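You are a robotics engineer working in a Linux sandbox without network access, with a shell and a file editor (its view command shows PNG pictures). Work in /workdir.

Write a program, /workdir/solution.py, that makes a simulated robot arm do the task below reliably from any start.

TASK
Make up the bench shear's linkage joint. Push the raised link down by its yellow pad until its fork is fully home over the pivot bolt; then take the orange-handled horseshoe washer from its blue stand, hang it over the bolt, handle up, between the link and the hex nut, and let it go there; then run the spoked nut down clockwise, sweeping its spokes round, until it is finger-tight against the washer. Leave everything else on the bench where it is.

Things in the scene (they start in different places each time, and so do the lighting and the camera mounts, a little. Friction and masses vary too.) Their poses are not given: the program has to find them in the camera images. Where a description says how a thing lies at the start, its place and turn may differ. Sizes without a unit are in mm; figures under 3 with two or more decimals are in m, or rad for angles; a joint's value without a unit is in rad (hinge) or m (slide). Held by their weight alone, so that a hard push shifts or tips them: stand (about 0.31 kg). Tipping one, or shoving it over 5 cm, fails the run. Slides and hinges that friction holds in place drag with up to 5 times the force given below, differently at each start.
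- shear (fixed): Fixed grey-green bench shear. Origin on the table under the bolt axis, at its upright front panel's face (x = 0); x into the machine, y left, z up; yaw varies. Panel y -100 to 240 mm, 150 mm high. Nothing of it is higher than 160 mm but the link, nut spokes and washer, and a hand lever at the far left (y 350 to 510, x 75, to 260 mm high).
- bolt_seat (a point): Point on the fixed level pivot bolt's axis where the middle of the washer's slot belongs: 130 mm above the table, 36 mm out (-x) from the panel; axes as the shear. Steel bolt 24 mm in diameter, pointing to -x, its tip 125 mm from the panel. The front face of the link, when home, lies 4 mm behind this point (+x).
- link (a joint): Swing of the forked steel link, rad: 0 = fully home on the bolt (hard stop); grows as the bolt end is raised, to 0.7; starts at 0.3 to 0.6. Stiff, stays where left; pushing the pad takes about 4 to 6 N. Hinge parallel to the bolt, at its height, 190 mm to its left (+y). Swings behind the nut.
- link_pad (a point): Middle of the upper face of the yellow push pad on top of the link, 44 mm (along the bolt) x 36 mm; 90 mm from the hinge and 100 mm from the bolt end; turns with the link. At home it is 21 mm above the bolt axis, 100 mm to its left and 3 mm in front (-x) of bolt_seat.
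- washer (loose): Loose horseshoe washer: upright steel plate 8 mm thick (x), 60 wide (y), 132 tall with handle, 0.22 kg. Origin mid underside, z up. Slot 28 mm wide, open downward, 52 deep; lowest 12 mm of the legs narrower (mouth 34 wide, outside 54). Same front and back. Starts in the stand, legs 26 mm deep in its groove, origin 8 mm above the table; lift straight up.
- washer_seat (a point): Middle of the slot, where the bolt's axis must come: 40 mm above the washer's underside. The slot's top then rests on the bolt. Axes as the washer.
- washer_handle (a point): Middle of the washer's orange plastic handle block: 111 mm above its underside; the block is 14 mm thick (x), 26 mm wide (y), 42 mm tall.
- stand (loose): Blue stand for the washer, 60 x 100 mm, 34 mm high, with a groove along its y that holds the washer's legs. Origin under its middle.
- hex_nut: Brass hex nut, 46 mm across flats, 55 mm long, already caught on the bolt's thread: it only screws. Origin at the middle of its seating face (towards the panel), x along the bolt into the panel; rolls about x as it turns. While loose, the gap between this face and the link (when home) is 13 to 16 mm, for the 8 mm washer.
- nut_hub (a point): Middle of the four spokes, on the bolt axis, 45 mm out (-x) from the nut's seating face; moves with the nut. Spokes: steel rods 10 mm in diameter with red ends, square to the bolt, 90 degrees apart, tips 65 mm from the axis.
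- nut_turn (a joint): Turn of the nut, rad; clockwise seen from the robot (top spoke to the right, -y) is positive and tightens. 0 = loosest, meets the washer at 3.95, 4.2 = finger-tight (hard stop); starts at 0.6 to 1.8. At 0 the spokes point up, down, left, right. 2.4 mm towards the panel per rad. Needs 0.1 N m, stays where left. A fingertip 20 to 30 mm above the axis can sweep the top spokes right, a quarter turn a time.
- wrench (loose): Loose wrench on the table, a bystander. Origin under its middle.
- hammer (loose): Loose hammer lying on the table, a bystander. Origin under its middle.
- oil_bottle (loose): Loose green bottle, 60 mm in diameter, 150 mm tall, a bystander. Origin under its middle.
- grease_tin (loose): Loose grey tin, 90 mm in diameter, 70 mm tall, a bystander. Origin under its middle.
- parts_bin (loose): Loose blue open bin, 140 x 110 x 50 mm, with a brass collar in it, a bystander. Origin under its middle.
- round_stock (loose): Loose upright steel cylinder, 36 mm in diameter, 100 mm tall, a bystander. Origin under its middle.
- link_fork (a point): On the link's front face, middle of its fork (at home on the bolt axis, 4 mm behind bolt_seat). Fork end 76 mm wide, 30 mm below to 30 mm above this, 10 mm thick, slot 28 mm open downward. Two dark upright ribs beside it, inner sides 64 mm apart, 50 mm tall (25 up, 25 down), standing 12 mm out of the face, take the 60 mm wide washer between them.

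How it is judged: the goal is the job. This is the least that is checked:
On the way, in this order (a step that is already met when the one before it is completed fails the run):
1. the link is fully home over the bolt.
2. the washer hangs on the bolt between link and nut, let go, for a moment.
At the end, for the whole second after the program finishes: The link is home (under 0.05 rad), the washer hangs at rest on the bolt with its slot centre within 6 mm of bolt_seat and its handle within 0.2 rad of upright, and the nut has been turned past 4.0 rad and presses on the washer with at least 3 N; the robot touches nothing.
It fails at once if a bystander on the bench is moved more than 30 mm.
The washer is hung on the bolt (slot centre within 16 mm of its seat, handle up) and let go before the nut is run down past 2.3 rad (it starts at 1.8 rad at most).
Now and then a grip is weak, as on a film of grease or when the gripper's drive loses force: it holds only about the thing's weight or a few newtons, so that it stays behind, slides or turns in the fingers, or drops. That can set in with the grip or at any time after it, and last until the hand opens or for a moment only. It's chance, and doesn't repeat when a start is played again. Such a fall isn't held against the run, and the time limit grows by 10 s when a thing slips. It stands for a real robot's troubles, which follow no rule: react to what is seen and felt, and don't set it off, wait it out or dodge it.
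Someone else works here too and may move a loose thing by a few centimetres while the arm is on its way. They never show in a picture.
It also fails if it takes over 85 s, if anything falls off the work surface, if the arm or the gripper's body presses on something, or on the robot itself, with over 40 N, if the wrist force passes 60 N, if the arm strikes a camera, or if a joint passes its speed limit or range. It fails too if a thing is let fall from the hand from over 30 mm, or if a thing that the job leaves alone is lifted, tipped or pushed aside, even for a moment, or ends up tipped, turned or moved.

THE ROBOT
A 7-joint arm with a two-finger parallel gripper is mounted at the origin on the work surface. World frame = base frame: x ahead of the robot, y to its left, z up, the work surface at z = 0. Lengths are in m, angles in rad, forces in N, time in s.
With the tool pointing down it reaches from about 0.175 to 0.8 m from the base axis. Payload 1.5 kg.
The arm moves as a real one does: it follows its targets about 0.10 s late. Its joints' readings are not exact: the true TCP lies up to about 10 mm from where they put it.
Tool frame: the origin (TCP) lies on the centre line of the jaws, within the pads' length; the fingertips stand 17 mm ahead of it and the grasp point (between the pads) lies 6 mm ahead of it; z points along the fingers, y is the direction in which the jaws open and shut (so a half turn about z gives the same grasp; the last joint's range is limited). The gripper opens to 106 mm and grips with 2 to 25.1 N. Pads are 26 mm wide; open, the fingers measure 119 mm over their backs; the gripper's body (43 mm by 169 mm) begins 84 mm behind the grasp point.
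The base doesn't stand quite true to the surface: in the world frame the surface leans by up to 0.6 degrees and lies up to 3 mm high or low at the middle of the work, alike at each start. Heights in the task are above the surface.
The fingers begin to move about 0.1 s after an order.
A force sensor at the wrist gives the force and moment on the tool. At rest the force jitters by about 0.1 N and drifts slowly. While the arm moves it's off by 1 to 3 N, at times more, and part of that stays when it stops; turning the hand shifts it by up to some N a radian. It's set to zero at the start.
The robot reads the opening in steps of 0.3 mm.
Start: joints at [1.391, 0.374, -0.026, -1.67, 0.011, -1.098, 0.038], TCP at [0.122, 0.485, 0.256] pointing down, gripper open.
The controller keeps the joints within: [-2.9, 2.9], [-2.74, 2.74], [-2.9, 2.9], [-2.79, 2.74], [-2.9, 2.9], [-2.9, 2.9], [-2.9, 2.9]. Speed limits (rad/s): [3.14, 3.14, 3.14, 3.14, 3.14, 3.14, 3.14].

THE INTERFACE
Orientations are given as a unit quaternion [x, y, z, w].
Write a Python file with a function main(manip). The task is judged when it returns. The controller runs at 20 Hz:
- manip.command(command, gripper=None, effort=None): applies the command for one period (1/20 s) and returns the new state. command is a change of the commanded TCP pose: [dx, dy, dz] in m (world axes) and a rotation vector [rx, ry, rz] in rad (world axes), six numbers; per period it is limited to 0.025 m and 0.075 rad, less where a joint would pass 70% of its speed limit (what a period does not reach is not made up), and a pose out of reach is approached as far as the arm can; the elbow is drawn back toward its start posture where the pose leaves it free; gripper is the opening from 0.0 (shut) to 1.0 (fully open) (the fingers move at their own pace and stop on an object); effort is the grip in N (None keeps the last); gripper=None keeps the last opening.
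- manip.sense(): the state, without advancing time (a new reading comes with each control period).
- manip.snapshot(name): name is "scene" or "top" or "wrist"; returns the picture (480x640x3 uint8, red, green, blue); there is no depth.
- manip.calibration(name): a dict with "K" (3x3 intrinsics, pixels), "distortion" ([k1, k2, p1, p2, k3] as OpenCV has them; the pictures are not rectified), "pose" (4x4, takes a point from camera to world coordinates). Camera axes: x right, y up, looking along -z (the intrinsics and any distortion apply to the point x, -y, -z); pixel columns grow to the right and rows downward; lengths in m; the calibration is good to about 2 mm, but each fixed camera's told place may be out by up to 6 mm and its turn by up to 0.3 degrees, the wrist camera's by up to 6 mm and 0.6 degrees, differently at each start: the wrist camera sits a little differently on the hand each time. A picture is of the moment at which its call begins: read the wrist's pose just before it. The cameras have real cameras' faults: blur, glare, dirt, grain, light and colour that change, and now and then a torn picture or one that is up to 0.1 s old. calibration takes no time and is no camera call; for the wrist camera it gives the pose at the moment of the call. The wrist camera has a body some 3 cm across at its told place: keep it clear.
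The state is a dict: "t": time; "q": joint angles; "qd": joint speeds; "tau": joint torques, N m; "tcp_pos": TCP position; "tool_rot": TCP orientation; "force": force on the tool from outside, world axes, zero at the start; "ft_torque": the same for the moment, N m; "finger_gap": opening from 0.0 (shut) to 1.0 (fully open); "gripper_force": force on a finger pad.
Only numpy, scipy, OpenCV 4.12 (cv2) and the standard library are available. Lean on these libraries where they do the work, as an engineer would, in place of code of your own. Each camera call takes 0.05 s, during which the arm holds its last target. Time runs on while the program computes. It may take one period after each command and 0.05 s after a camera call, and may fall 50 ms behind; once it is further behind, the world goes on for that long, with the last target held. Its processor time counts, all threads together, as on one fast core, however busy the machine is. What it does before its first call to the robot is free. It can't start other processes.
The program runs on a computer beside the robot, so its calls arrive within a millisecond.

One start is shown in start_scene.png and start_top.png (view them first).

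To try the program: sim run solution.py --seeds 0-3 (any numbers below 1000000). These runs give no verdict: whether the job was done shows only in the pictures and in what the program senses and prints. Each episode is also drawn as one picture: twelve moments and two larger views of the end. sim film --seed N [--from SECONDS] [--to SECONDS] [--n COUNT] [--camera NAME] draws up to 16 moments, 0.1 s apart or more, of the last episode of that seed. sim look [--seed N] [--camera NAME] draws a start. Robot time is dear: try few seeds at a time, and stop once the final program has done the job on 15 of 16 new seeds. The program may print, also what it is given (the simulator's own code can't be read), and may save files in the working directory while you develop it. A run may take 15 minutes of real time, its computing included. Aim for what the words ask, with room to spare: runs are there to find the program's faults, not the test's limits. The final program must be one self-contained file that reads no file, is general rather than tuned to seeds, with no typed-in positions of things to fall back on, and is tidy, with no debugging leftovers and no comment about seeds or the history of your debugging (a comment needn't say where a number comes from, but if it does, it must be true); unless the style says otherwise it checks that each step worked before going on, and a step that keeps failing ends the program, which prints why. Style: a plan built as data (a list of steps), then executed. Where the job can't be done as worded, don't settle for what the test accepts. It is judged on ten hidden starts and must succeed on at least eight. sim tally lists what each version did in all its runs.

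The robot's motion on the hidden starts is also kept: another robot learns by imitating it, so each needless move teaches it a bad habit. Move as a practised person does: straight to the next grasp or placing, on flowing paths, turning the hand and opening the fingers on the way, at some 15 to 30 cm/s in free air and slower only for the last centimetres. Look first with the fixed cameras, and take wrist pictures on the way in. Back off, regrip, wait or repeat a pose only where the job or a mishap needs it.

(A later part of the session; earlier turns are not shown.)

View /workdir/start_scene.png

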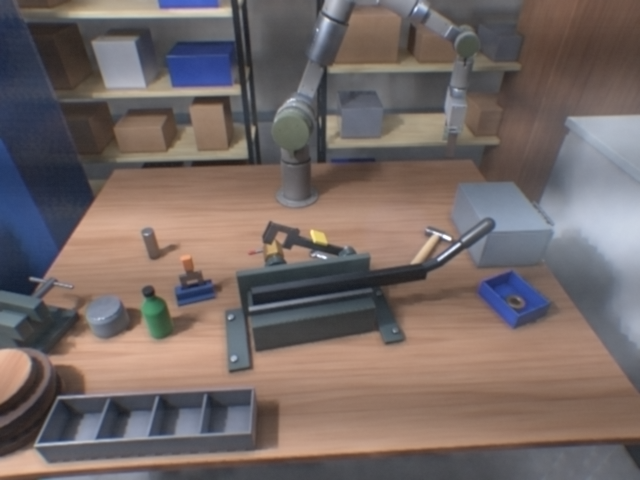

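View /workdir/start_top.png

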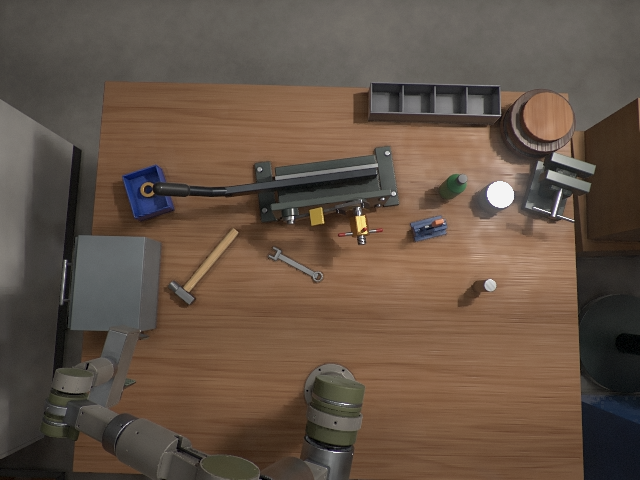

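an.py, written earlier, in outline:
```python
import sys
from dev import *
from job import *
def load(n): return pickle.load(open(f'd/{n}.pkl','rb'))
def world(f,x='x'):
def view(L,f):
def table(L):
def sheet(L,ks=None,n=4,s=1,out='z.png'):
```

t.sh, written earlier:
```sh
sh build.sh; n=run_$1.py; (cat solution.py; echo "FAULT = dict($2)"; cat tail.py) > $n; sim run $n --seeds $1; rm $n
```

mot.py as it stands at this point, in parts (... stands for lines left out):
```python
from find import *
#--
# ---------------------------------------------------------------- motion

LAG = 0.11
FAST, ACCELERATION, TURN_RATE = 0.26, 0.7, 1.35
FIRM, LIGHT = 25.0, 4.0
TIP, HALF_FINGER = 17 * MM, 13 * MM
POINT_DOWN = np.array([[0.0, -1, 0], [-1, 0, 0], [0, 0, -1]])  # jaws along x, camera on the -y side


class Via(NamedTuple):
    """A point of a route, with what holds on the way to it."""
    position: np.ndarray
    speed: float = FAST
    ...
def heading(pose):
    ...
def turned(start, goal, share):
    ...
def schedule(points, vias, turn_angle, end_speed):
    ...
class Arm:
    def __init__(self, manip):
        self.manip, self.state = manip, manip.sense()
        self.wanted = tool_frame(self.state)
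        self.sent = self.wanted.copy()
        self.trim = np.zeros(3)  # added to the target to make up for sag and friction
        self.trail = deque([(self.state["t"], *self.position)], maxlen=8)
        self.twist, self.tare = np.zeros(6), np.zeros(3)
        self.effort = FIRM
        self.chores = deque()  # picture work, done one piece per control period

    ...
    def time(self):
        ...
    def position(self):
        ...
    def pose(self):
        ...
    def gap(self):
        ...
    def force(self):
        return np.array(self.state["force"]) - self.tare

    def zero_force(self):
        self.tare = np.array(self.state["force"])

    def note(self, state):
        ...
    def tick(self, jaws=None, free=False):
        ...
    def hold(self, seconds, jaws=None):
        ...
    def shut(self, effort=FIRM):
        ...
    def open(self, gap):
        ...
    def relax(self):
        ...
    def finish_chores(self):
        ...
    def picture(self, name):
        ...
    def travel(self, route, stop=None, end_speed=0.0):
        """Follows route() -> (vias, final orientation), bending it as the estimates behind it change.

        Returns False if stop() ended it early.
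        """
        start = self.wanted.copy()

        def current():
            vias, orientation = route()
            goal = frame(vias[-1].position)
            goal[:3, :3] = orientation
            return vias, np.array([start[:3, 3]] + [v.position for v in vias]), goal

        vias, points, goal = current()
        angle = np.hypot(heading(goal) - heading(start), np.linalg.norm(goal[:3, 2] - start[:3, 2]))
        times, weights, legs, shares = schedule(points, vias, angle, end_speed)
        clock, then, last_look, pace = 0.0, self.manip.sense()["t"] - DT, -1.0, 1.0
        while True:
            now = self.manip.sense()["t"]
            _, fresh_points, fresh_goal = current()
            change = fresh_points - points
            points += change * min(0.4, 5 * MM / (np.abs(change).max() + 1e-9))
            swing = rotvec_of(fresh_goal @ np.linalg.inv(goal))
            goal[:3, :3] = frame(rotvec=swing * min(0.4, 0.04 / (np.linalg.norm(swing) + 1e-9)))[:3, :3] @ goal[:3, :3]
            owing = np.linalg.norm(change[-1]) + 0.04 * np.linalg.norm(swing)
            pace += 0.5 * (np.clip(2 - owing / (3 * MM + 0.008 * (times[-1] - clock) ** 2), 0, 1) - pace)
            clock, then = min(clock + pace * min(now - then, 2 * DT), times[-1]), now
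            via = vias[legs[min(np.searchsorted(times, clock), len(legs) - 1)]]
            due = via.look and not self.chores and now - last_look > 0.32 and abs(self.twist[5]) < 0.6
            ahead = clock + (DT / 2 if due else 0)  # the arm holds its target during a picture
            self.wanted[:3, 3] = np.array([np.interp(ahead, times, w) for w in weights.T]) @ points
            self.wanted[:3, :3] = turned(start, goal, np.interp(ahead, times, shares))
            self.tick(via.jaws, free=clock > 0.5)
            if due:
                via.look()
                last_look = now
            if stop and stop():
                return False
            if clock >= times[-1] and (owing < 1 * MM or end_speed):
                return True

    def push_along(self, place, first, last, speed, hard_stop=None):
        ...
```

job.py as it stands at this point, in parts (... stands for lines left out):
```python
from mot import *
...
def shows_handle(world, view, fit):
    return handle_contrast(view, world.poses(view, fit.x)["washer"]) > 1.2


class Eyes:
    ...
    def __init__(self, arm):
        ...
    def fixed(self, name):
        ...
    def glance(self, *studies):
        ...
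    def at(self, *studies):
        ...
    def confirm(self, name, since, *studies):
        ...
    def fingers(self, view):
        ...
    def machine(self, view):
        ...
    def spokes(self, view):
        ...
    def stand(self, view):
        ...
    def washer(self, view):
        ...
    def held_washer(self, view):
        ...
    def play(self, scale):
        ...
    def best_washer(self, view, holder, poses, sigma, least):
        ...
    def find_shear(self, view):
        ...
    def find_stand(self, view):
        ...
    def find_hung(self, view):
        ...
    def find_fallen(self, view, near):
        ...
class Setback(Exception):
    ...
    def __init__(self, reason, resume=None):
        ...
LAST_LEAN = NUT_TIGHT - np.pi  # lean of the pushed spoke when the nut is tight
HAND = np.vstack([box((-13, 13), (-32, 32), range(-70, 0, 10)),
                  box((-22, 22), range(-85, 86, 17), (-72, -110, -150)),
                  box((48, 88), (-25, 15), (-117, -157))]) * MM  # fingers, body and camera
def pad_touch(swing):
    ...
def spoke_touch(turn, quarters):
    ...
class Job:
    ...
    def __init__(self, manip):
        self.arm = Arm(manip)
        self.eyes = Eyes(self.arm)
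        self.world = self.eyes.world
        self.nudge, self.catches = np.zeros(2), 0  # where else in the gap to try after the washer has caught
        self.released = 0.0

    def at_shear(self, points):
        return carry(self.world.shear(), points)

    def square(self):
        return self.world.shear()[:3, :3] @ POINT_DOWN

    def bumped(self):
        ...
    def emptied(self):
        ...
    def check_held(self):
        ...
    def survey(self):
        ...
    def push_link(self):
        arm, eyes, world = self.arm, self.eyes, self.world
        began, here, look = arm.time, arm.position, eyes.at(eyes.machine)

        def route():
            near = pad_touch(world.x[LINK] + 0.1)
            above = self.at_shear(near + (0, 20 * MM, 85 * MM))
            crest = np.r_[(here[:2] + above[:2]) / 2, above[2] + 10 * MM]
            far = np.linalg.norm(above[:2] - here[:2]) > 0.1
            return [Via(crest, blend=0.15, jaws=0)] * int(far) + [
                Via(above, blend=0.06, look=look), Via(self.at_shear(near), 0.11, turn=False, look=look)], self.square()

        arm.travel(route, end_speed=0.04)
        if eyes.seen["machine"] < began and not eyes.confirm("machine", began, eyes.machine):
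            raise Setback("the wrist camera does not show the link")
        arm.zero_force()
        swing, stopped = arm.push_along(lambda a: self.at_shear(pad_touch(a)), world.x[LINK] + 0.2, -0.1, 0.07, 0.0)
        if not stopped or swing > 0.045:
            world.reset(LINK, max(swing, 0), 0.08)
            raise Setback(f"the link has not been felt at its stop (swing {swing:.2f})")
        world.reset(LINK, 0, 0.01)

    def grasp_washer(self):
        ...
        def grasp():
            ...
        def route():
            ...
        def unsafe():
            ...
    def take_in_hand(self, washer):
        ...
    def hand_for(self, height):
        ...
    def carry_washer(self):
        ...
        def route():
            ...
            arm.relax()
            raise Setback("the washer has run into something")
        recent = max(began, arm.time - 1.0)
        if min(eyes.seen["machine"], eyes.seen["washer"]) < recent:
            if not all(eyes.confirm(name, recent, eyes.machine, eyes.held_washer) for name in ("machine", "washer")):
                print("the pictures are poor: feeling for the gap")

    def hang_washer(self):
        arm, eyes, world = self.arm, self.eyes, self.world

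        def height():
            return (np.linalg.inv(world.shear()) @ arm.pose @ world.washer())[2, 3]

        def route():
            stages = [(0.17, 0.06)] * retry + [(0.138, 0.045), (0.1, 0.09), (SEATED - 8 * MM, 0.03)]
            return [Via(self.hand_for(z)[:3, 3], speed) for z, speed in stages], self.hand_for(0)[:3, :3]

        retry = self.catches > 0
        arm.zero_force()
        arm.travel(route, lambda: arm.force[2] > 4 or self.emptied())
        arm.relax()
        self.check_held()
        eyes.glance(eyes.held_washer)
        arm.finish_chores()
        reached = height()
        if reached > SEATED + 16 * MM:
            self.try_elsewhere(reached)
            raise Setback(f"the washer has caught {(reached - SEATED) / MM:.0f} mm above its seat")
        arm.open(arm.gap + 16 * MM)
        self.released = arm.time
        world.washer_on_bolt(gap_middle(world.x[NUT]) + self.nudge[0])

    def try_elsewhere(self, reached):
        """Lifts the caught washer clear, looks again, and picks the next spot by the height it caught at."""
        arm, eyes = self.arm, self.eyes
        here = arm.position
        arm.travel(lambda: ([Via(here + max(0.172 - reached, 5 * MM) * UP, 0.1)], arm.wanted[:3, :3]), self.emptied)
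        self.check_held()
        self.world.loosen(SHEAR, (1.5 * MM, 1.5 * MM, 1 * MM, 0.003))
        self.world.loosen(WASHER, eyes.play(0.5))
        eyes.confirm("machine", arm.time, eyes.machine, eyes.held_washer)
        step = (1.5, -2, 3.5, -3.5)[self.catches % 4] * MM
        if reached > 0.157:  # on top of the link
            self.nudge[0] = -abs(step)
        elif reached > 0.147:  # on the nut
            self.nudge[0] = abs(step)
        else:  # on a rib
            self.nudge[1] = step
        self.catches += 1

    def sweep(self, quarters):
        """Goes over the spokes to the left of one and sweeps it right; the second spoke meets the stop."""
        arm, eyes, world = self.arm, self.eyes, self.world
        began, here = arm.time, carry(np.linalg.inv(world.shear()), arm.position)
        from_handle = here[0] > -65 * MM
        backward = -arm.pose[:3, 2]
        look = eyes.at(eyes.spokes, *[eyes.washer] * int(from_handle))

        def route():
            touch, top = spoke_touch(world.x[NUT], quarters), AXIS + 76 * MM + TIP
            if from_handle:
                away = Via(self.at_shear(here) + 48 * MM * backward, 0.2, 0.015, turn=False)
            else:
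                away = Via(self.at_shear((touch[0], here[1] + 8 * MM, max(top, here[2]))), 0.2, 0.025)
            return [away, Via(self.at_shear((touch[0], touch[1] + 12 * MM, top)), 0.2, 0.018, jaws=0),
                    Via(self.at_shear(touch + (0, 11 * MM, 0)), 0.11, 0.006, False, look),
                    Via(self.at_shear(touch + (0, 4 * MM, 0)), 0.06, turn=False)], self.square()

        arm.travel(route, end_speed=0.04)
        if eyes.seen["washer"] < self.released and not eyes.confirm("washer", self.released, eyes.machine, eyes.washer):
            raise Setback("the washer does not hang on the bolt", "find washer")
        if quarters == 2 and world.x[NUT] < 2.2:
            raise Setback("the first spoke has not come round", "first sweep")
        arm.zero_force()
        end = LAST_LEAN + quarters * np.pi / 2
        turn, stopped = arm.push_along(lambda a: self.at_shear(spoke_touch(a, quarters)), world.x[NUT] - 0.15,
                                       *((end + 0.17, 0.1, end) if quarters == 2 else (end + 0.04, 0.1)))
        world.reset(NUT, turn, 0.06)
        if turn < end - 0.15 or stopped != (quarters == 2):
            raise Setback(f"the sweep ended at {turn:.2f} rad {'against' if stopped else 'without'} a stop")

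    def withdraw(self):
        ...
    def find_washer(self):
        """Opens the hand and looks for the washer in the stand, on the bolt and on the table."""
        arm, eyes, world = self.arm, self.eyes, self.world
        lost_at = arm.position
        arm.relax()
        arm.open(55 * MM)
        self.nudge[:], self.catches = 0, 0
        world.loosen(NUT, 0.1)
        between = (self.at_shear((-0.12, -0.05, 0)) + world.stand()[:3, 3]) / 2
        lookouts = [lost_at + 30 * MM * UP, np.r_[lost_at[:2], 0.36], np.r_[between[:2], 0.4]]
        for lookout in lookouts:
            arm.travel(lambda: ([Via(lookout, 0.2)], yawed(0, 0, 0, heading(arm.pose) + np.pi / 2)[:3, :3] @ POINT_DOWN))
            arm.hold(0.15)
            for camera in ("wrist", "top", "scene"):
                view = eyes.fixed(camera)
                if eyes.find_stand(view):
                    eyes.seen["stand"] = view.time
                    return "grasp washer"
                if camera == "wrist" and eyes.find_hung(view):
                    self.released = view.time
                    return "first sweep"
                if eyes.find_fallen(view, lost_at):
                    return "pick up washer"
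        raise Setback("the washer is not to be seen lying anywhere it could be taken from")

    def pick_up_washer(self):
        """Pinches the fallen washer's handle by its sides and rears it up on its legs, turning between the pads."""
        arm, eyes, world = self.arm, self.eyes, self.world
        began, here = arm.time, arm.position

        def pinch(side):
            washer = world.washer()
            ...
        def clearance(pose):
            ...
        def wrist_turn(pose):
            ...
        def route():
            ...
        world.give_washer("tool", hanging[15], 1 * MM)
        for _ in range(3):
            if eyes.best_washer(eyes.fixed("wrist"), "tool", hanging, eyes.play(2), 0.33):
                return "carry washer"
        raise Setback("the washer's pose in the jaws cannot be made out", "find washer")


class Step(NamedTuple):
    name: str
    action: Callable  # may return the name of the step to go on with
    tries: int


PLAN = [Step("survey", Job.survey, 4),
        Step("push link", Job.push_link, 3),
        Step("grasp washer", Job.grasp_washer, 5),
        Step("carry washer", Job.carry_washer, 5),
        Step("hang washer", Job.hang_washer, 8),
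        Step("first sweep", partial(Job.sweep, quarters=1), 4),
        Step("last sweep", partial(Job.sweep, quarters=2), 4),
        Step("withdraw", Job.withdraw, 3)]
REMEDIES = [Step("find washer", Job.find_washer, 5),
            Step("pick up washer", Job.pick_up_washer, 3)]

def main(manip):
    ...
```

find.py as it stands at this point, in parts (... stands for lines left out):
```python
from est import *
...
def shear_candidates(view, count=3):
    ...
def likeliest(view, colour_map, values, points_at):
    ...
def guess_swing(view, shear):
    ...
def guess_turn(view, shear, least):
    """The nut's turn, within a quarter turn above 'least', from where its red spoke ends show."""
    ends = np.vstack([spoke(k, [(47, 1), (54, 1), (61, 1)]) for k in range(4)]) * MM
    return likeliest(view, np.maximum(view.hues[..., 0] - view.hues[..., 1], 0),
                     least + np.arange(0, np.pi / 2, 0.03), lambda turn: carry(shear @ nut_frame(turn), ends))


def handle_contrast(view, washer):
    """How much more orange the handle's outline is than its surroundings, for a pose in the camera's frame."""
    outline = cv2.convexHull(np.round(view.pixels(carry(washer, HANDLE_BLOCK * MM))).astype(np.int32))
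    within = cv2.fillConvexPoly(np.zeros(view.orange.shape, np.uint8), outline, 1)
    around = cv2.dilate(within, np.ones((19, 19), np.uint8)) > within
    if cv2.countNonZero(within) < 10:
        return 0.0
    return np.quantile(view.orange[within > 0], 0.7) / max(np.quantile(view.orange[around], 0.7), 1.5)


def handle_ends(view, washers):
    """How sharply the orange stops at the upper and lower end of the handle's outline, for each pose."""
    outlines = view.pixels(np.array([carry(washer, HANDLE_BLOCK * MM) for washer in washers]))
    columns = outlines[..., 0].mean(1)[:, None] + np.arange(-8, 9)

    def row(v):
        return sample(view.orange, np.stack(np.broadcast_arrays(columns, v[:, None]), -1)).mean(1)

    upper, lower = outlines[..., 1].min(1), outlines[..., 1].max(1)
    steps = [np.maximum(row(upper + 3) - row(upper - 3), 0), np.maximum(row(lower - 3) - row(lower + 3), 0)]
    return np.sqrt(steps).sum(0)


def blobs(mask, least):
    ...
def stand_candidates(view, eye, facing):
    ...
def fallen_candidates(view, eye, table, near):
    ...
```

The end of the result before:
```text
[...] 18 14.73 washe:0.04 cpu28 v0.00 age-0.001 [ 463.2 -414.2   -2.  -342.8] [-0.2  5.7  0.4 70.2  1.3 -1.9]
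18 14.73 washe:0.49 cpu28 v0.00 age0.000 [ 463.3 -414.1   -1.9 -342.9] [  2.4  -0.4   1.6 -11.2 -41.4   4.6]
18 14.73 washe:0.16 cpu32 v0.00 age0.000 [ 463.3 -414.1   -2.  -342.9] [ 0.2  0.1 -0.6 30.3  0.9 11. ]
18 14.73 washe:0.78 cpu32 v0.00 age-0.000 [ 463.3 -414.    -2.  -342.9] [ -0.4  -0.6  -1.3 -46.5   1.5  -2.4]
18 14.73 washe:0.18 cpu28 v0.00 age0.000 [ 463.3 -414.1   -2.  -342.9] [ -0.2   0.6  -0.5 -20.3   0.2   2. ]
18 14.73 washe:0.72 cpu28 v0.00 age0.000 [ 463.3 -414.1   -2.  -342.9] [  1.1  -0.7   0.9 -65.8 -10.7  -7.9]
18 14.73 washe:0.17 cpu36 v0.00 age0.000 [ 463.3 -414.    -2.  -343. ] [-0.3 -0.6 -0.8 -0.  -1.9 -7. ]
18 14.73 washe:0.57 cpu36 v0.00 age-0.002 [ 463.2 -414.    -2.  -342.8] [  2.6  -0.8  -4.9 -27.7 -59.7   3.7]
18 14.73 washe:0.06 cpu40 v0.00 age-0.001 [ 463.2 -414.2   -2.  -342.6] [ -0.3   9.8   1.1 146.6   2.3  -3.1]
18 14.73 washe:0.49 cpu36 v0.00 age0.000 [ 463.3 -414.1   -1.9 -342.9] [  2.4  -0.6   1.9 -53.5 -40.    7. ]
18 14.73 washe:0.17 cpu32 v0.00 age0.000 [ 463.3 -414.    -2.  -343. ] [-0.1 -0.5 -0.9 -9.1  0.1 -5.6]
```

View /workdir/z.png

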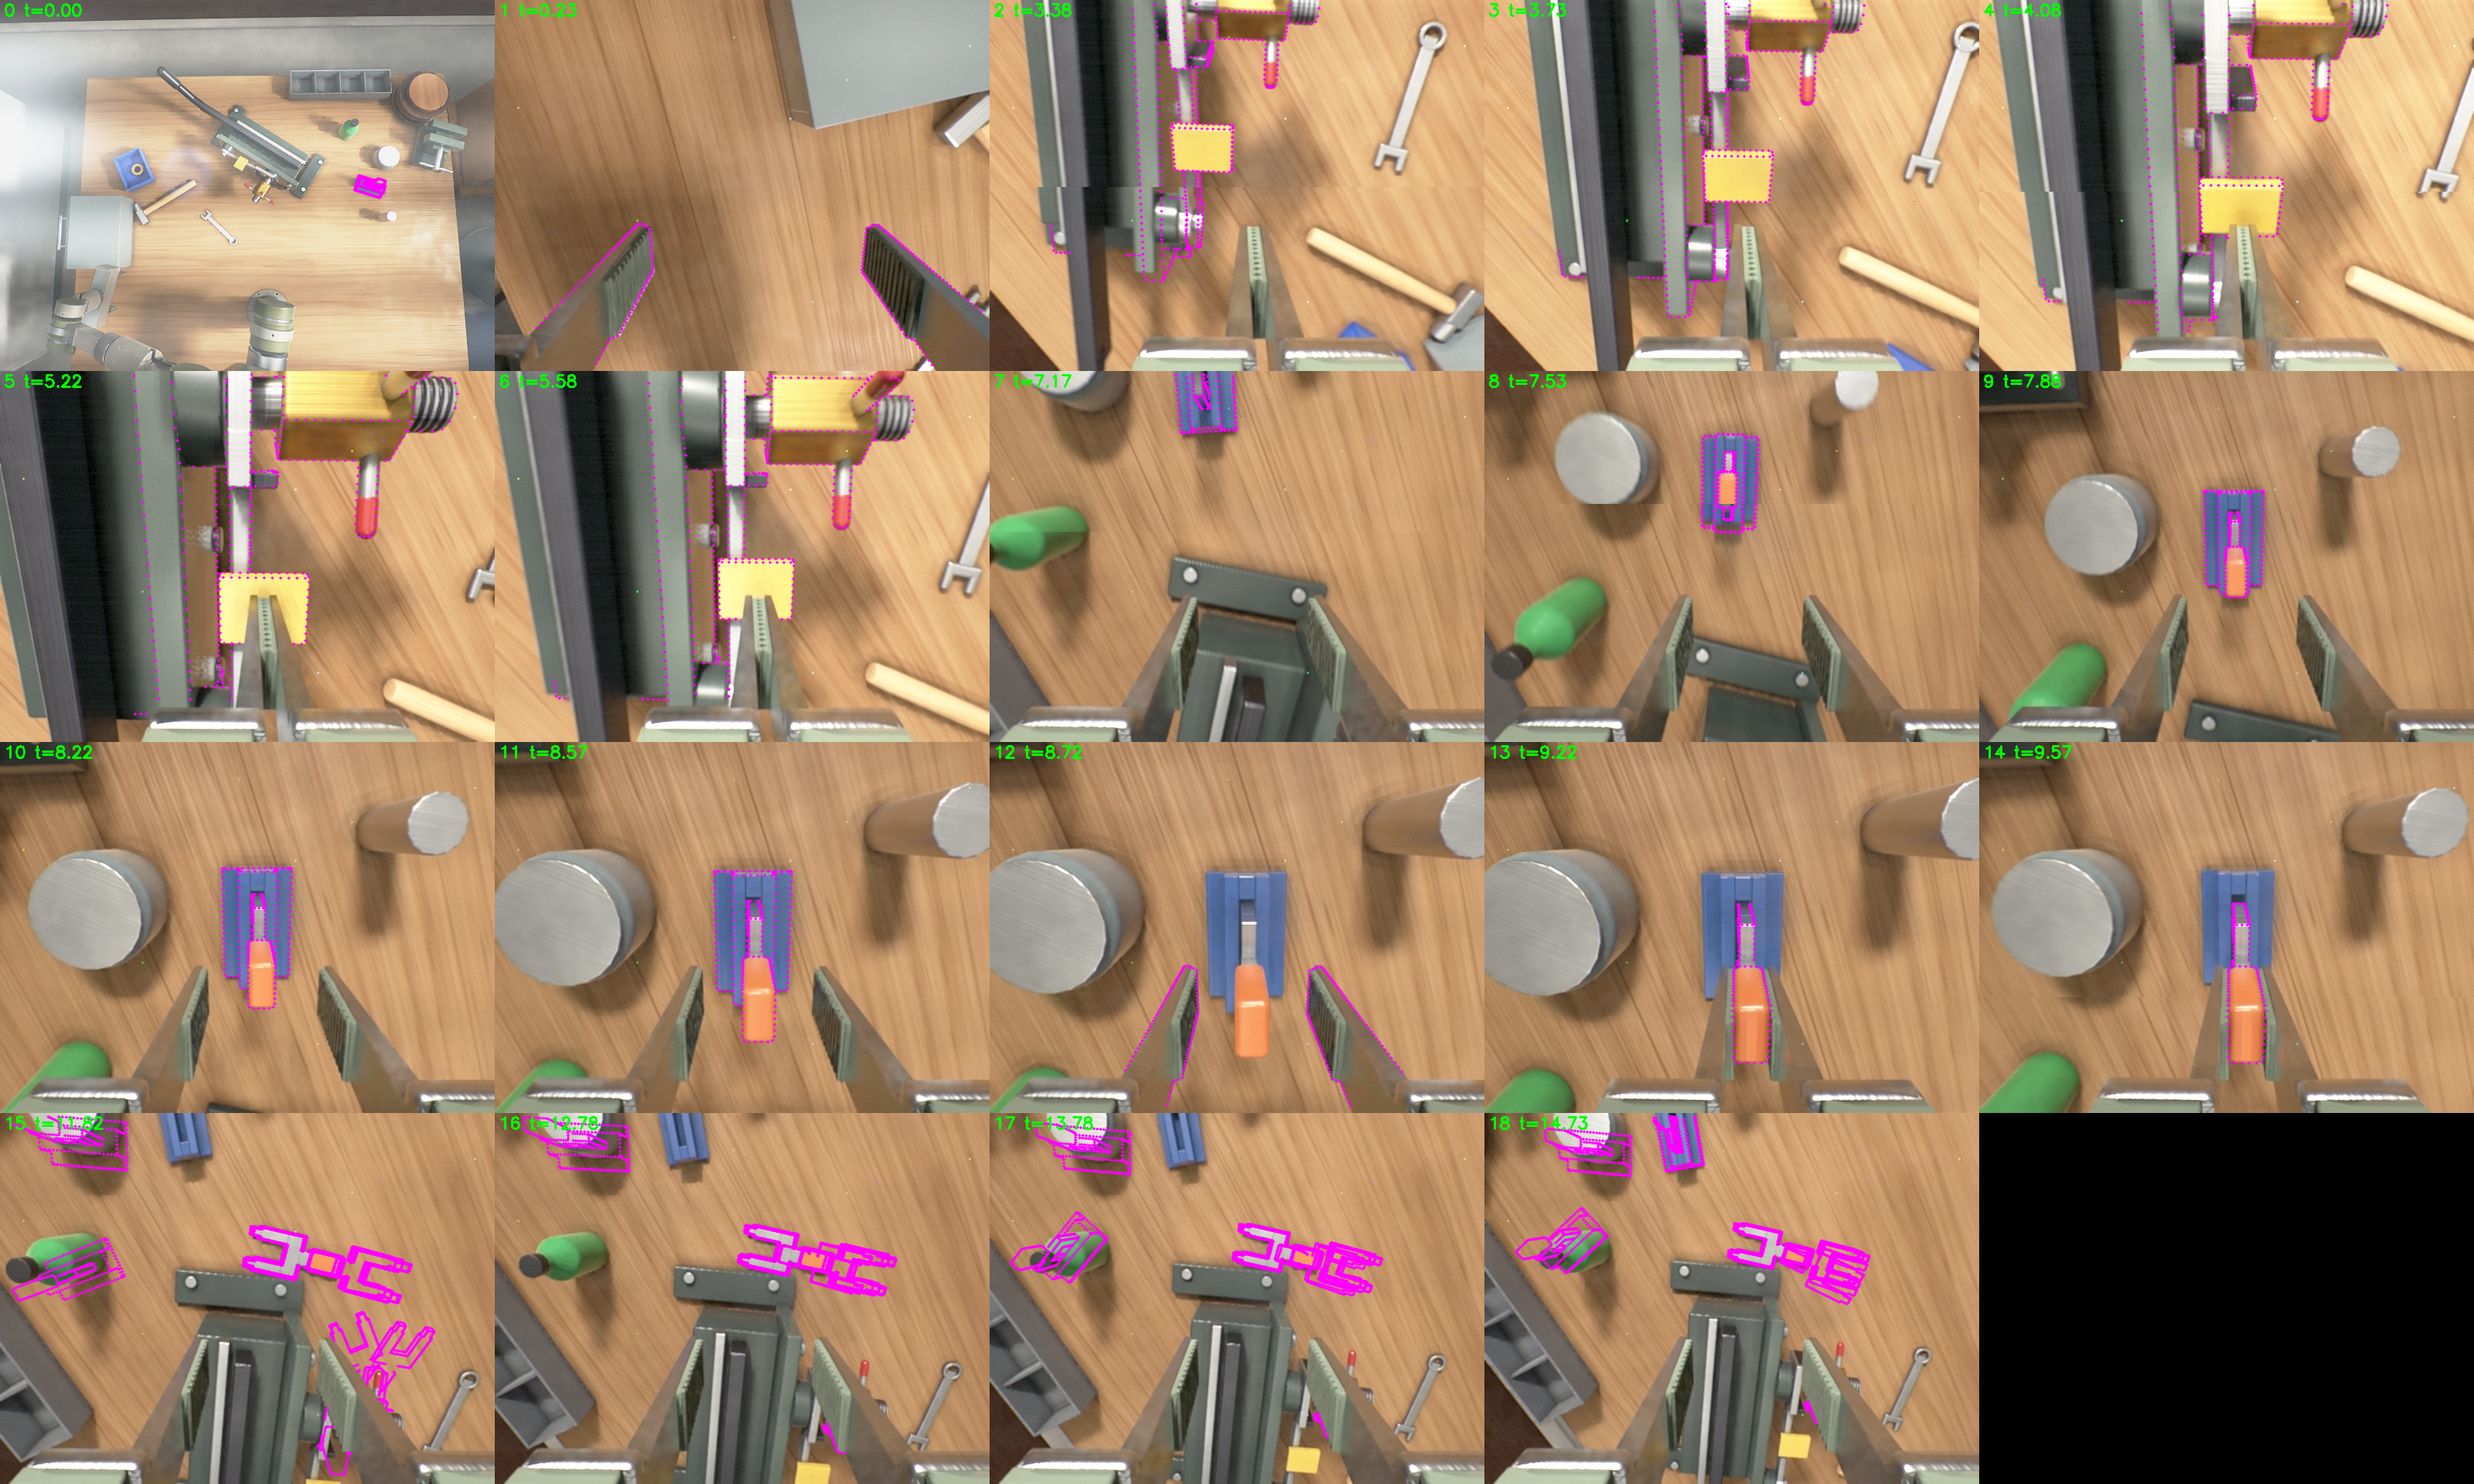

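```bash
cd /workdir; python3 - <<'E'
s=open('mot.py').read()
s=s.replace("self.twist, self.tare = np.zeros(6), np.zeros(3)","self.twist, self.tare = np.zeros(6), np.zeros(6)")
s=s.replace('''        return np.array(self.state["force"]) - self.tare
''','''        return np.array(self.state["force"]) - self.tare[:3]

    @property
    def moment(self):
        """About the TCP."""
        return np.array(self.state["ft_torque"]) - self.tare[3:] - np.cross(SENSOR * self.pose[:3, 2], self.force)
''').replace('self.tare = np.array(self.state["force"])','self.tare = np.r_[self.state["force"], self.state["ft_torque"]]')
s=s.replace("POINT_DOWN =","SENSOR = 0.15  # how far the force sensor sits behind the TCP\nPOINT_DOWN =")
s=s.replace('''clock, then, last_look, pace = 0.0, self.manip.sense()["t"] - DT, -1.0, 1.0''','''clock, pace = 0.0, 1.0
        then = last_look = self.manip.sense()["t"] - DT''')
open('mot.py','w').write(s)
s=open('job.py').read()
a=s.index('    def hang_washer');b=s.index('    def sweep(')
s=s[:a]+'''    def hang_washer(self):
        arm, eyes, world = self.arm, self.eyes, self.world

        def height():
            return (np.linalg.inv(world.shear()) @ arm.pose @ world.washer())[2, 3]

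        def route():
            stages = [(0.138, 0.045), (0.1, 0.09), (SEATED - 10 * MM, 0.03)]
            stages = [(start, 0.04)] * self.caught + [stage for stage in stages if stage[0] < start]
            return [Via(self.hand_for(z)[:3, 3], speed) for z, speed in stages], self.hand_for(0)[:3, :3]

        start = height()
        arm.zero_force()
        arm.travel(route, lambda: arm.force[2] > 4 or self.emptied())
        moment = arm.moment - np.cross(arm.pose[:3, :3] @ world.washer()[:3, 3], arm.force)
        arm.relax()
        self.check_held()
        eyes.glance(eyes.held_washer)
        arm.finish_chores()
        reached = height()
        if reached > SEATED + 16 * MM:
            self.try_elsewhere(reached, moment @ world.shear()[:3, 0])
            raise Setback(f"the washer has caught {(reached - SEATED) / MM:.0f} mm above its seat")
        arm.open(arm.gap + 16 * MM)
        self.released = arm.time
        world.washer_on_bolt(gap_middle(world.x[NUT]) + self.nudge[0])

    def try_elsewhere(self, reached, moment):
        """Eases the caught washer off, looks again and picks the next spot.

        Low down it has caught on a rib, and the moment about the bolt tells which; higher up it missed the gap.
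        """
        arm, eyes = self.arm, self.eyes
        here = arm.position
        arm.travel(lambda: ([Via(here + 9 * MM * UP, 0.1)], arm.wanted[:3, :3]), self.emptied)
        self.check_held()
        self.world.loosen(SHEAR, (MM, MM, MM, 0.002))
        self.world.loosen(WASHER, eyes.play(0.5))
        eyes.confirm("machine", arm.time, eyes.machine, eyes.held_washer)
        self.caught = True
        if reached < 0.147:
            self.nudge = self.nudge - (0, 3 * MM * np.sign(moment))
        else:
            self.nudge = next(self.spots)

'''+s[b:]
s=s.replace('''        self.nudge, self.catches = np.zeros(2), 0  # where else in the gap to try after the washer has caught
        self.released = 0.0
''','''        self.released = 0.0
        self.aim_at_middle()

    def aim_at_middle(self):
        """'nudge' is where in the gap the washer is to go; 'spots' are the places to try if it catches."""
        self.nudge, self.caught = np.zeros(2), False
        self.spots = itertools.cycle(np.array([(-3, 0), (3, 0), (-6, 0), (6, 0), (0, 6), (0, -6), (0, 0)]) * MM)
''').replace("        self.nudge[:], self.catches = 0, 0\n","        self.aim_at_middle()\n").replace('Job.hang_washer, 8','Job.hang_washer, 12')
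a=s.index('    def pick_up_washer');b=s.index('class Step(')
s=s[:a]+'''    def pinch(self, side, tilt):
        """Tool pose for taking the fallen washer's handle by its narrow sides."""
        washer = self.world.washer()
        pose = yawed(*carry(washer, HANDLE + 6 * MM * UP), np.arctan2(washer[1, 2], washer[0, 2]) + side * np.pi / 2)
        pose[:3, :3] = pose[:3, :3] @ POINT_DOWN @ frame(rotvec=(0, tilt, 0))[:3, :3]
        pose[:3, 3] -= TIP * pose[:3, 2] + (7 * MM - HALF_FINGER * abs(np.sin(tilt))) * UP
        return pose

    def choose_pinch(self):
        """The most upright pinch, with the least turn of the wrist, that leaves the hand clear of the shear."""
        shear = self.world.shear()
        bodies = {"shear": shear, "link": shear @ link_frame(0), "nut": shear @ nut_frame(self.world.x[NUT])}
        options = []
        for side, tilt in itertools.product((1, -1), (0, 0.25, -0.25, 0.5, -0.5)):
            pose = self.pinch(side, tilt)
            swept = np.vstack([carry(pose, HAND) + lift * UP for lift in np.arange(0, 0.2, 0.02)])
            clearance = min(SHAPES[name].clearance(carry(np.linalg.inv(T), swept)) for name, T in bodies.items())
            wrist = abs(heading(pose) - np.arctan2(pose[1, 3], pose[0, 3]))
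            if clearance > 5 * MM and wrist < 2.6:
                options.append((abs(tilt), wrist, side, tilt))
        if not options:
            raise Setback("the washer lies too close to the shear for the hand")
        return min(options)[2:]

    def pick_up_washer(self):
        """Pinches the fallen washer's handle lightly and raises it, so that it swings down between the pads."""
        arm, eyes, world = self.arm, self.eyes, self.world
        choice, look = self.choose_pinch(), eyes.at(eyes.washer)
        level = max(arm.position[2] - 0.05, 0.26)
        world.loosen(WASHER, (2 * MM, 5 * MM, 5 * MM, 0.04, 0.02, 0.02))

        def route():
            pose = self.pinch(*choice)
            return [Via(np.r_[pose[:2, 3], level], blend=0.04, jaws=48 * MM, look=look),
                    Via(pose[:3, 3] + 20 * MM * UP, 0.16, turn=False, look=look),
                    Via(pose[:3, 3] - 4 * MM * UP, 0.03, turn=False)], pose[:3, :3]

        def touched():
            if arm.position[2] > 0.22:
                arm.zero_force()
            return arm.force[2] > 5

        arm.travel(route, touched)
        arm.relax()
        if arm.position[2] > self.pinch(*choice)[2, 3] + 8 * MM:
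            raise Setback("the fingers cannot get down beside the handle", "find washer")
        arm.wanted[2, 3] += 1.5 * MM
        arm.shut(LIGHT)
        if not 22 * MM < arm.gap < 30 * MM:
            raise Setback("the jaws have missed the fallen washer's handle", "find washer")
        here = arm.position
        arm.travel(lambda: ([Via(here + 0.125 * UP, 0.1)], arm.wanted[:3, :3]), self.emptied)
        arm.shut()
        self.check_held()
        plumb = np.arctan2(-arm.pose[2, 0], -arm.pose[2, 2])
        hanging = [frame((TIP - 6 * MM) * UP, (0, np.pi + plumb + swing, 0)) @ frame(-HANDLE - 6 * MM * UP)
                   for swing in np.arange(-0.8, 0.81, 0.05)]
        for _ in range(3):
            if eyes.best_washer(eyes.fixed("wrist"), "tool", hanging, (4 * MM, 0.5 * MM, 4 * MM, 0.02, 0.04, 0.01), 0.33):
                return "carry washer"
        raise Setback("the washer's pose in the jaws cannot be made out", "find washer")


'''+s[b:]
s=s.replace('''        swing, stopped = arm''','''        swing, stopped = arm''')
open('job.py','w').write(s)
E
sh t.sh 11 "drop=.2"; sh t.sh 9 "aim=(.0045,.0035,0)"
```

```text
seed 11: ran (20.77 s, 0.12 s of it while the program computed)
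  peaks (forces smoothed over 0.04 s; joint_speed as a share of its limit): {'wrist_N': 20.92, 'joint_speed': 0.28}
  printed:
    LOG r8176002
      0.0 s  survey
      0.2 s  push link
      5.1 s  grasp washer
      9.1 s  carry washer
     10.8 s  carry washer: the washer has slipped out of the jaws
     10.8 s  find washer
     11.8 s  first sweep
     15.0 s  last sweep
     17.7 s  withdraw
    the last picture is too poor to confirm what was felt
    link at -0.001 rad, nut at 4.24 rad
    done
seed 11 drawn, picture: /workdir/pics/film_16_11.png
1 run
seed 9: ran (21.4 s, 0.1 s of it while the program computed)
  peaks (forces smoothed over 0.04 s; joint_speed as a share of its limit): {'wrist_N': 18.41, 'joint_speed': 0.28}
  printed:
    LOG r8260196
      0.0 s  survey
      0.1 s  push link
      4.9 s  grasp washer
      8.5 s  carry washer
     11.1 s  hang washer
     12.1 s  hang washer: the washer has caught 68 mm above its seat
     12.1 s  hang washer
     14.2 s  first sweep
     16.4 s  last sweep
     19.1 s  withdraw
    link at -0.003 rad, nut at 4.18 rad
    done
seed 9 drawn, picture: /workdir/pics/film_17_9.png
1 run
```

```bash
cd /workdir; python3 - <<'E'
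from an import *
L=load('r8176002');I=[]
for f in L['f']:
    if f['holder']=='shear' and f['bodies']==['washer']:
        v=view(L,f);P=world(f).poses(v);print(f['k'],f['found'],handle_contrast(v,P['washer']));I.append(draw(v,Edges(v,P,['washer']),1))
cv2.imwrite('z.png',np.vstack([np.hstack(I[:3]),np.hstack(I[-3:])]))
for r in ['r6999298','r7113416','r7113458','r7113327','r7113282','r7195845','r7204439','r7791814','r7935929','r8260196','r8176002']:
    L=load(r);o=[]
    for f in L['f']:
        if 'washer' in f['bodies'] and f['holder']!='tool':
            v=view(L,f);w=world(f);P=w.poses(v)['washer']
            out=cv2.convexHull(np.round(v.pixels(carry(P,HANDLE_BLOCK*MM))).astype(np.int32));m=cv2.fillConvexPoly(np.zeros((480,640),np.uint8),out,1)>0
            if m.sum(): o.append('%s%.1f/%.1f/%.2f'%(f['holder'][:2],handle_contrast(v,P),np.quantile(v.orange[m],.7)/np.quantile(v.orange[::8,::8],.8),f['found']['washer']))
    print(r,*o)
E
```

View /workdir/z.png

```text
13 {'washer': np.float64(0.32638085382207793)} 1.4080915
14 {'washer': np.float64(0.16417254820627378)} 0.3781723
16 {'washer': np.float64(0.291952720040045)} 0.8909572
17 {'washer': np.float64(0.3019577761452773)} 0.9235315
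18 {'washer': np.float64(0.3010401137061208)} 0.92464906
19 {'washer': np.float64(0.2609073670870396)} 0.9729376
r6999298 st1.0/1.0/0.40 st1.8/1.7/0.57 st3.0/2.3/0.67 st2.8/2.2/0.66 st2.0/2.0/0.58 st2.1/2.0/0.47 sh2.1/1.6/0.48 sh3.0/2.4/0.16 sh2.0/1.6/0.35 sh2.6/2.0/0.29 sh2.7/2.2/0.22 sh2.2/2.2/0.18
r7113416 st1.6/1.4/0.70 st1.7/1.6/0.37 st3.1/1.8/0.40 st3.1/1.8/0.70 st2.0/1.7/0.63 st2.1/1.8/0.69 sh1.7/1.5/0.66 sh2.1/1.6/0.33 sh3.2/1.9/0.47 sh2.9/1.8/0.37 sh2.9/1.7/0.38 sh1.6/1.7/0.13
r7113458 st1.8/1.8/0.58 st3.3/1.9/0.48 st3.3/2.0/0.58 st2.6/1.9/0.68 st2.1/2.0/0.57 sh2.2/1.8/0.56 sh2.7/1.9/0.27 sh3.7/2.2/0.37 sh3.5/2.0/0.34 sh3.2/1.9/0.30 sh1.7/1.8/0.18
r7113327 st1.9/1.7/0.61 st3.2/1.8/0.51 st3.4/1.9/0.34 st3.5/1.9/0.74 st2.1/1.8/0.70 st1.9/1.8/0.67 sh1.8/1.6/0.55 sh0.2/0.2/0.20 sh1.4/0.7/0.15 sh3.4/1.8/0.23 sh1.9/1.9/0.22 sh1.8/1.8/0.21
r7113282 st1.7/1.9/0.58 st2.0/1.7/0.39 st2.3/1.9/0.37 st3.3/2.0/0.56 st1.7/1.7/0.53 st1.7/1.7/0.48 sh2.0/2.0/0.49 sh0.3/0.3/0.07 sh0.9/0.5/0.27 sh3.3/1.9/0.22 sh2.8/2.1/0.31 sh1.9/1.8/0.21
r7195845 st2.2/1.7/0.58 st2.3/1.2/0.42 st2.2/1.3/0.54 st1.5/1.3/0.43 st1.5/1.4/0.41 sh1.4/1.1/0.56 sh1.9/1.2/0.23 sh2.4/1.2/0.39 sh2.3/1.2/0.31 sh2.5/1.3/0.24 sh1.5/1.2/0.11
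r7204439 st1.6/1.4/0.61 st2.1/2.2/0.52 st2.8/2.3/0.60 st2.8/2.3/0.74 st2.5/2.3/0.66 sh2.5/2.0/0.56 sh0.5/0.6/0.05 sh2.1/1.6/0.23 sh2.8/2.1/0.25 sh2.2/2.1/0.24 sh2.4/2.1/0.19
r7791814 st1.7/1.6/0.74 st1.6/1.6/0.20 st1.6/1.6/0.51 st3.1/1.7/0.72 st2.1/1.7/0.72 st1.9/1.8/0.71 st3.1/1.7/0.60 st3.1/1.6/0.65 st3.1/1.7/0.65 st1.8/1.7/0.72 st1.9/1.8/0.62 sh2.1/1.4/0.22 sh2.3/1.2/0.43
r7935929 st2.1/1.7/0.70 st1.5/1.5/0.40 st2.1/1.8/0.38 st3.3/1.8/0.63 st2.2/1.9/0.59 st2.2/1.9/0.80 st2.0/1.9/0.59 sh3.0/1.6/0.42 sh2.9/1.6/0.47 sh2.6/1.5/0.58
r8260196 st1.4/1.2/0.39 st0.1/0.1/0.47 st2.9/1.8/0.66 st2.9/1.8/0.66 st3.3/2.0/0.60 st2.4/2.0/0.64 st2.1/2.0/0.75 sh0.2/0.1/0.13 sh3.3/2.0/0.43 sh2.7/1.7/0.56
r8176002 st1.0/1.2/0.23 st1.3/1.4/0.48 st2.6/1.3/0.51 st3.2/1.7/0.60 st3.2/1.7/0.73 st1.8/1.7/0.78 st1.8/1.7/0.80 st1.0/1.0/0.25 st1.0/0.9/0.12 sh1.4/0.8/0.33 sh0.4/0.2/0.16 sh0.9/0.4/0.29 sh0.9/0.5/0.30 sh0.9/0.5/0.30 sh1.0/0.5/0.26
```

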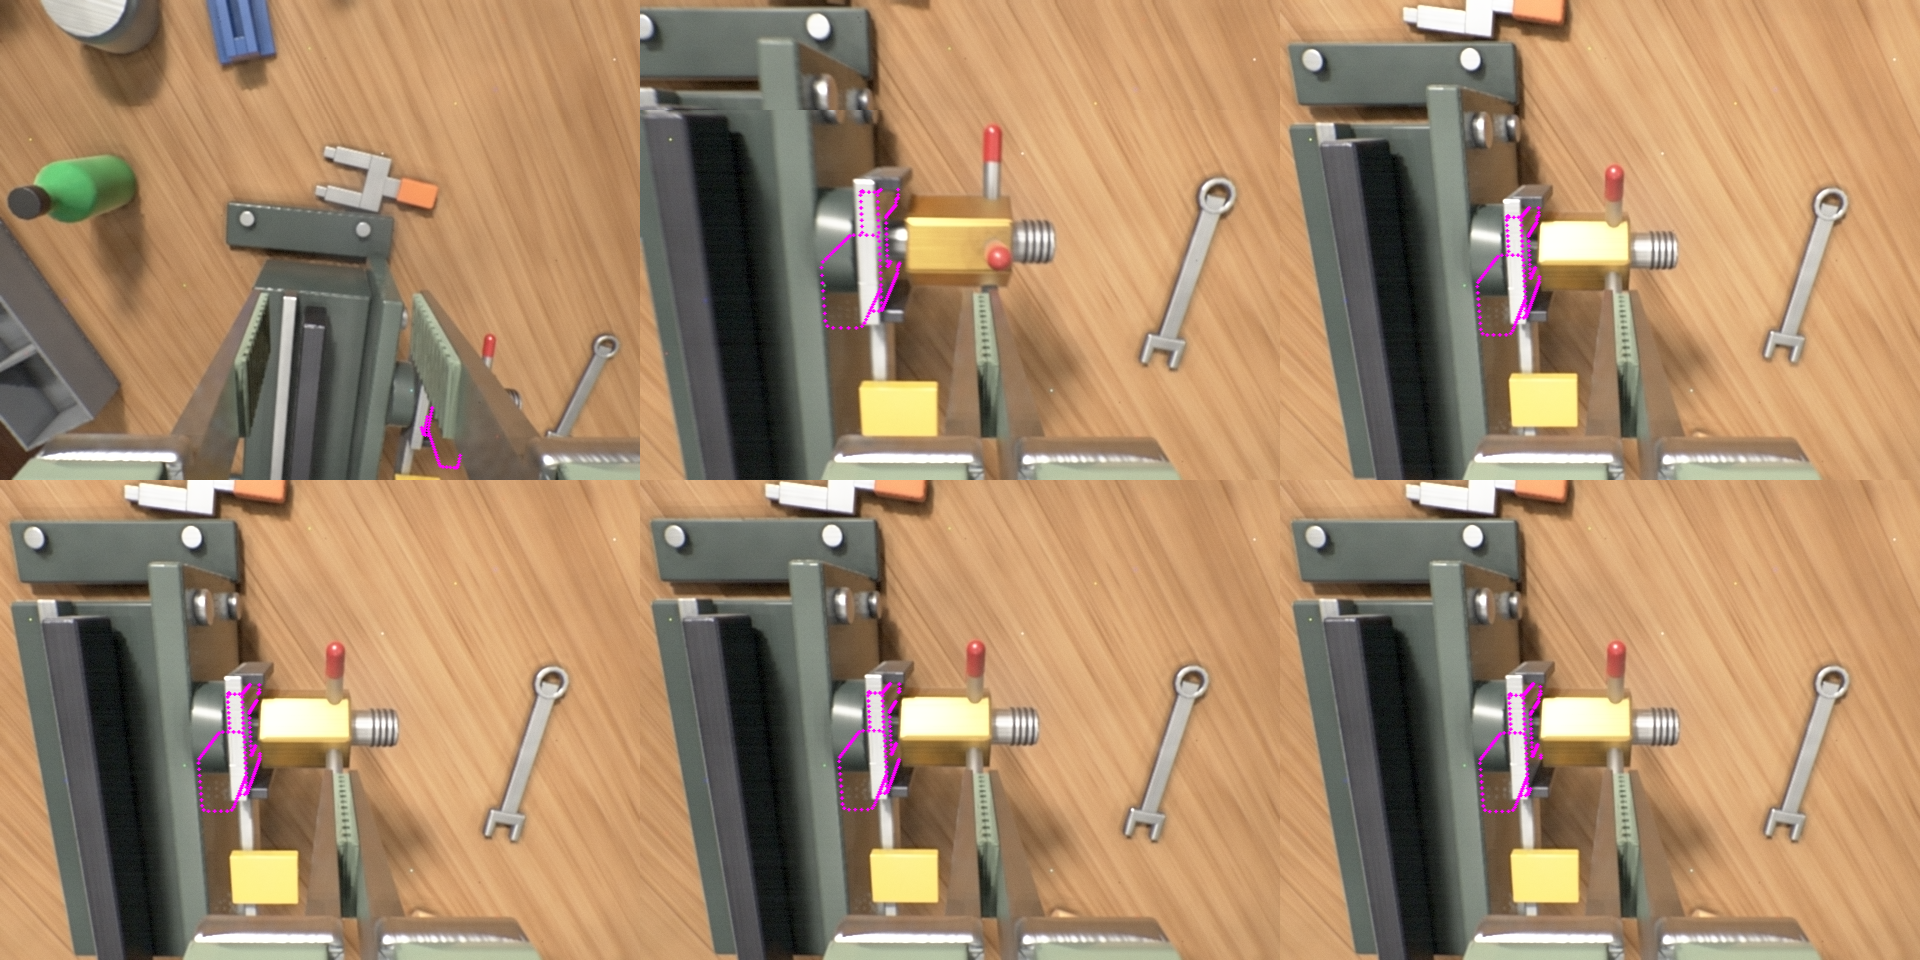

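```bash
cd /workdir; python3 - <<'E'
s=open('find.py').read()
a=s.index('def handle_contrast');b=s.index('def handle_ends')
s=s[:a]+'''def handle_shows(view, washer):
    """Whether the handle's outline, for a pose in the camera's frame, is more orange than table and surroundings."""
    outline = cv2.convexHull(np.round(view.pixels(carry(washer, HANDLE_BLOCK * MM))).astype(np.int32))
    within = cv2.fillConvexPoly(np.zeros(view.orange.shape, np.uint8), outline, 1)
    around = cv2.dilate(within, np.ones((19, 19), np.uint8)) > within
    if cv2.countNonZero(within) < 10:
        return False
    wood = np.quantile(view.orange[::8, ::8], 0.8)
    return np.quantile(view.orange[within > 0], 0.7) > max(1.2 * np.quantile(view.orange[around], 0.7), 0.95 * wood)


'''+s[b:]
open('find.py','w').write(s)
s=open('job.py').read()
s=s.replace('handle_contrast(view, world.poses(view, fit.x)["washer"]) > 1.2','handle_shows(view, world.poses(view, fit.x)["washer"])')
s=s.replace('''                if camera == "wrist" and eyes.find_hung(view):
                    self.released = view.time
                    return "first sweep"
                if eyes.find_fallen(view, lost_at):
                    return "pick up washer"
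''','''                if eyes.find_fallen(view, lost_at):
                    return "pick up washer"
                if camera == "wrist" and over_bolt and eyes.find_hung(view):
                    self.released = arm.time + DT
                    return "first sweep"
''')
s=s.replace('''        between = (''','''        over_bolt = np.linalg.norm((lost_at - self.at_shear((-0.06, 0.02, 0)))[:2]) < 0.09
        between = (''')
s=s.replace("48 * MM * backward, 0.2, 0.015, turn=False)","48 * MM * backward, 0.2, 0.015, False, eyes.at(eyes.washer))")
s=s.replace("eyes.at(eyes.spokes, *[eyes.washer] * int(from_handle))","eyes.at(eyes.spokes, eyes.washer)")
open('job.py','w').write(s)
E
sh t.sh 11 "drop=.2"; sh t.sh 0 ""; sh t.sh 2 "drop=.19"
```

```text
seed 11: stopped at 41.43 s: the program stopped with an error, or used up its computing time (41.43 s, 1.38 s of it while the program computed)
  peaks (forces smoothed over 0.04 s; joint_speed as a share of its limit): {'wrist_N': 26.73, 'joint_speed': 0.45}
  printed:
    Traceback (most recent call last):
      File "/workdir/run_11.py", line 1380, in main
        finally: pickle.dump(LOG, open('/workdir/d/%s.pkl' % name, 'wb'))
                 ~~~~~~~~~~~^^^^^^^^^^^^^^^^^^^^^^^^^^^^^^^^^^^^^^^^^^^^^
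    OSError: [Errno 27] File too large
    LOG r8432418
      0.0 s  survey
      0.2 s  push link
      5.1 s  grasp washer
      9.1 s  carry washer
     10.8 s  carry washer: the washer has slipped out of the jaws
     10.8 s  find washer
     11.8 s  pick up washer
     17.7 s  carry washer
    the washer has slid 11 mm in the jaws
     20.6 s  hang washer
     21.9 s  hang washer: the washer has caught 54 mm above its seat
     21.9 s  hang washer
     22.9 s  hang washer: the washer has caught 53 mm above its seat
     22.9 s  hang washer
    the washer has slid 11 mm in the jaws
     23.9 s  hang washer: the washer has caught 53 mm above its seat
     23.9 s  hang washer
    the washer has slid 11 mm in the jaws
     24.9 s  hang washer: the washer has caught 35 mm above its seat
     24.9 s  hang washer
     25.7 s  first sweep
     28.7 s  first sweep: the washer does not hang on the bolt
     28.7 s  find washer
     33.3 s  find washer: the washer is not to be seen lying anywhere it could be taken from
     33.3 s  find washer
     36.1 s  find washer: the washer is not to be seen lying anywhere it could be taken from
     36.1 s  find washer
     38.7 s  find washer: the washer is not to be seen lying anywhere it could be taken from
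     38.7 s  find washer
     41.4 s  find washer: the washer is not to be seen lying anywhere it could be taken from
    giving up: 'find washer' was tried 5 times; last trouble: the washer is not to be seen lying anywhere it could be taken from
seed 11 drawn, picture: /workdir/pics/film_18_11.png
1 run
seed 0: ran (9.52 s, 0.28 s of it while the program computed)
  peaks (forces smoothed over 0.04 s; joint_speed as a share of its limit): {'wrist_N': 20.71, 'joint_speed': 0.49}
  printed:
    LOG r8631960
      0.0 s  survey
      0.1 s  push link
      5.3 s  grasp washer
      7.3 s  grasp washer: the washer is not where it was
      7.3 s  find washer
      8.0 s  pick up washer
      8.0 s  pick up washer: the washer lies too close to the shear for the hand
      8.0 s  pick up washer
      8.0 s  pick up washer: the washer lies too close to the shear for the hand
      8.0 s  pick up washer
      8.0 s  pick up washer: the washer lies too close to the shear for the hand
    giving up: 'pick up washer' was tried 3 times; last trouble: the washer lies too close to the shear for the hand
seed 0 drawn, picture: /workdir/pics/film_19_0.png
1 run
seed 2: ran (31.67 s, 0.62 s of it while the program computed)
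  peaks (forces smoothed over 0.04 s; joint_speed as a share of its limit): {'wrist_N': 18.9, 'joint_speed': 0.45}
  printed:
    LOG r8669297
      0.0 s  survey
      0.2 s  push link
      4.8 s  grasp washer
      9.5 s  carry washer
     11.2 s  carry washer: the washer has slipped out of the jaws
     11.2 s  find washer
     12.2 s  pick up washer
     18.6 s  carry washer
     21.5 s  hang washer
     23.6 s  first sweep
     26.7 s  last sweep
     29.3 s  withdraw
    link at 0.000 rad, nut at 4.23 rad
    done
seed 2 drawn, picture: /workdir/pics/film_20_2.png
1 run
```

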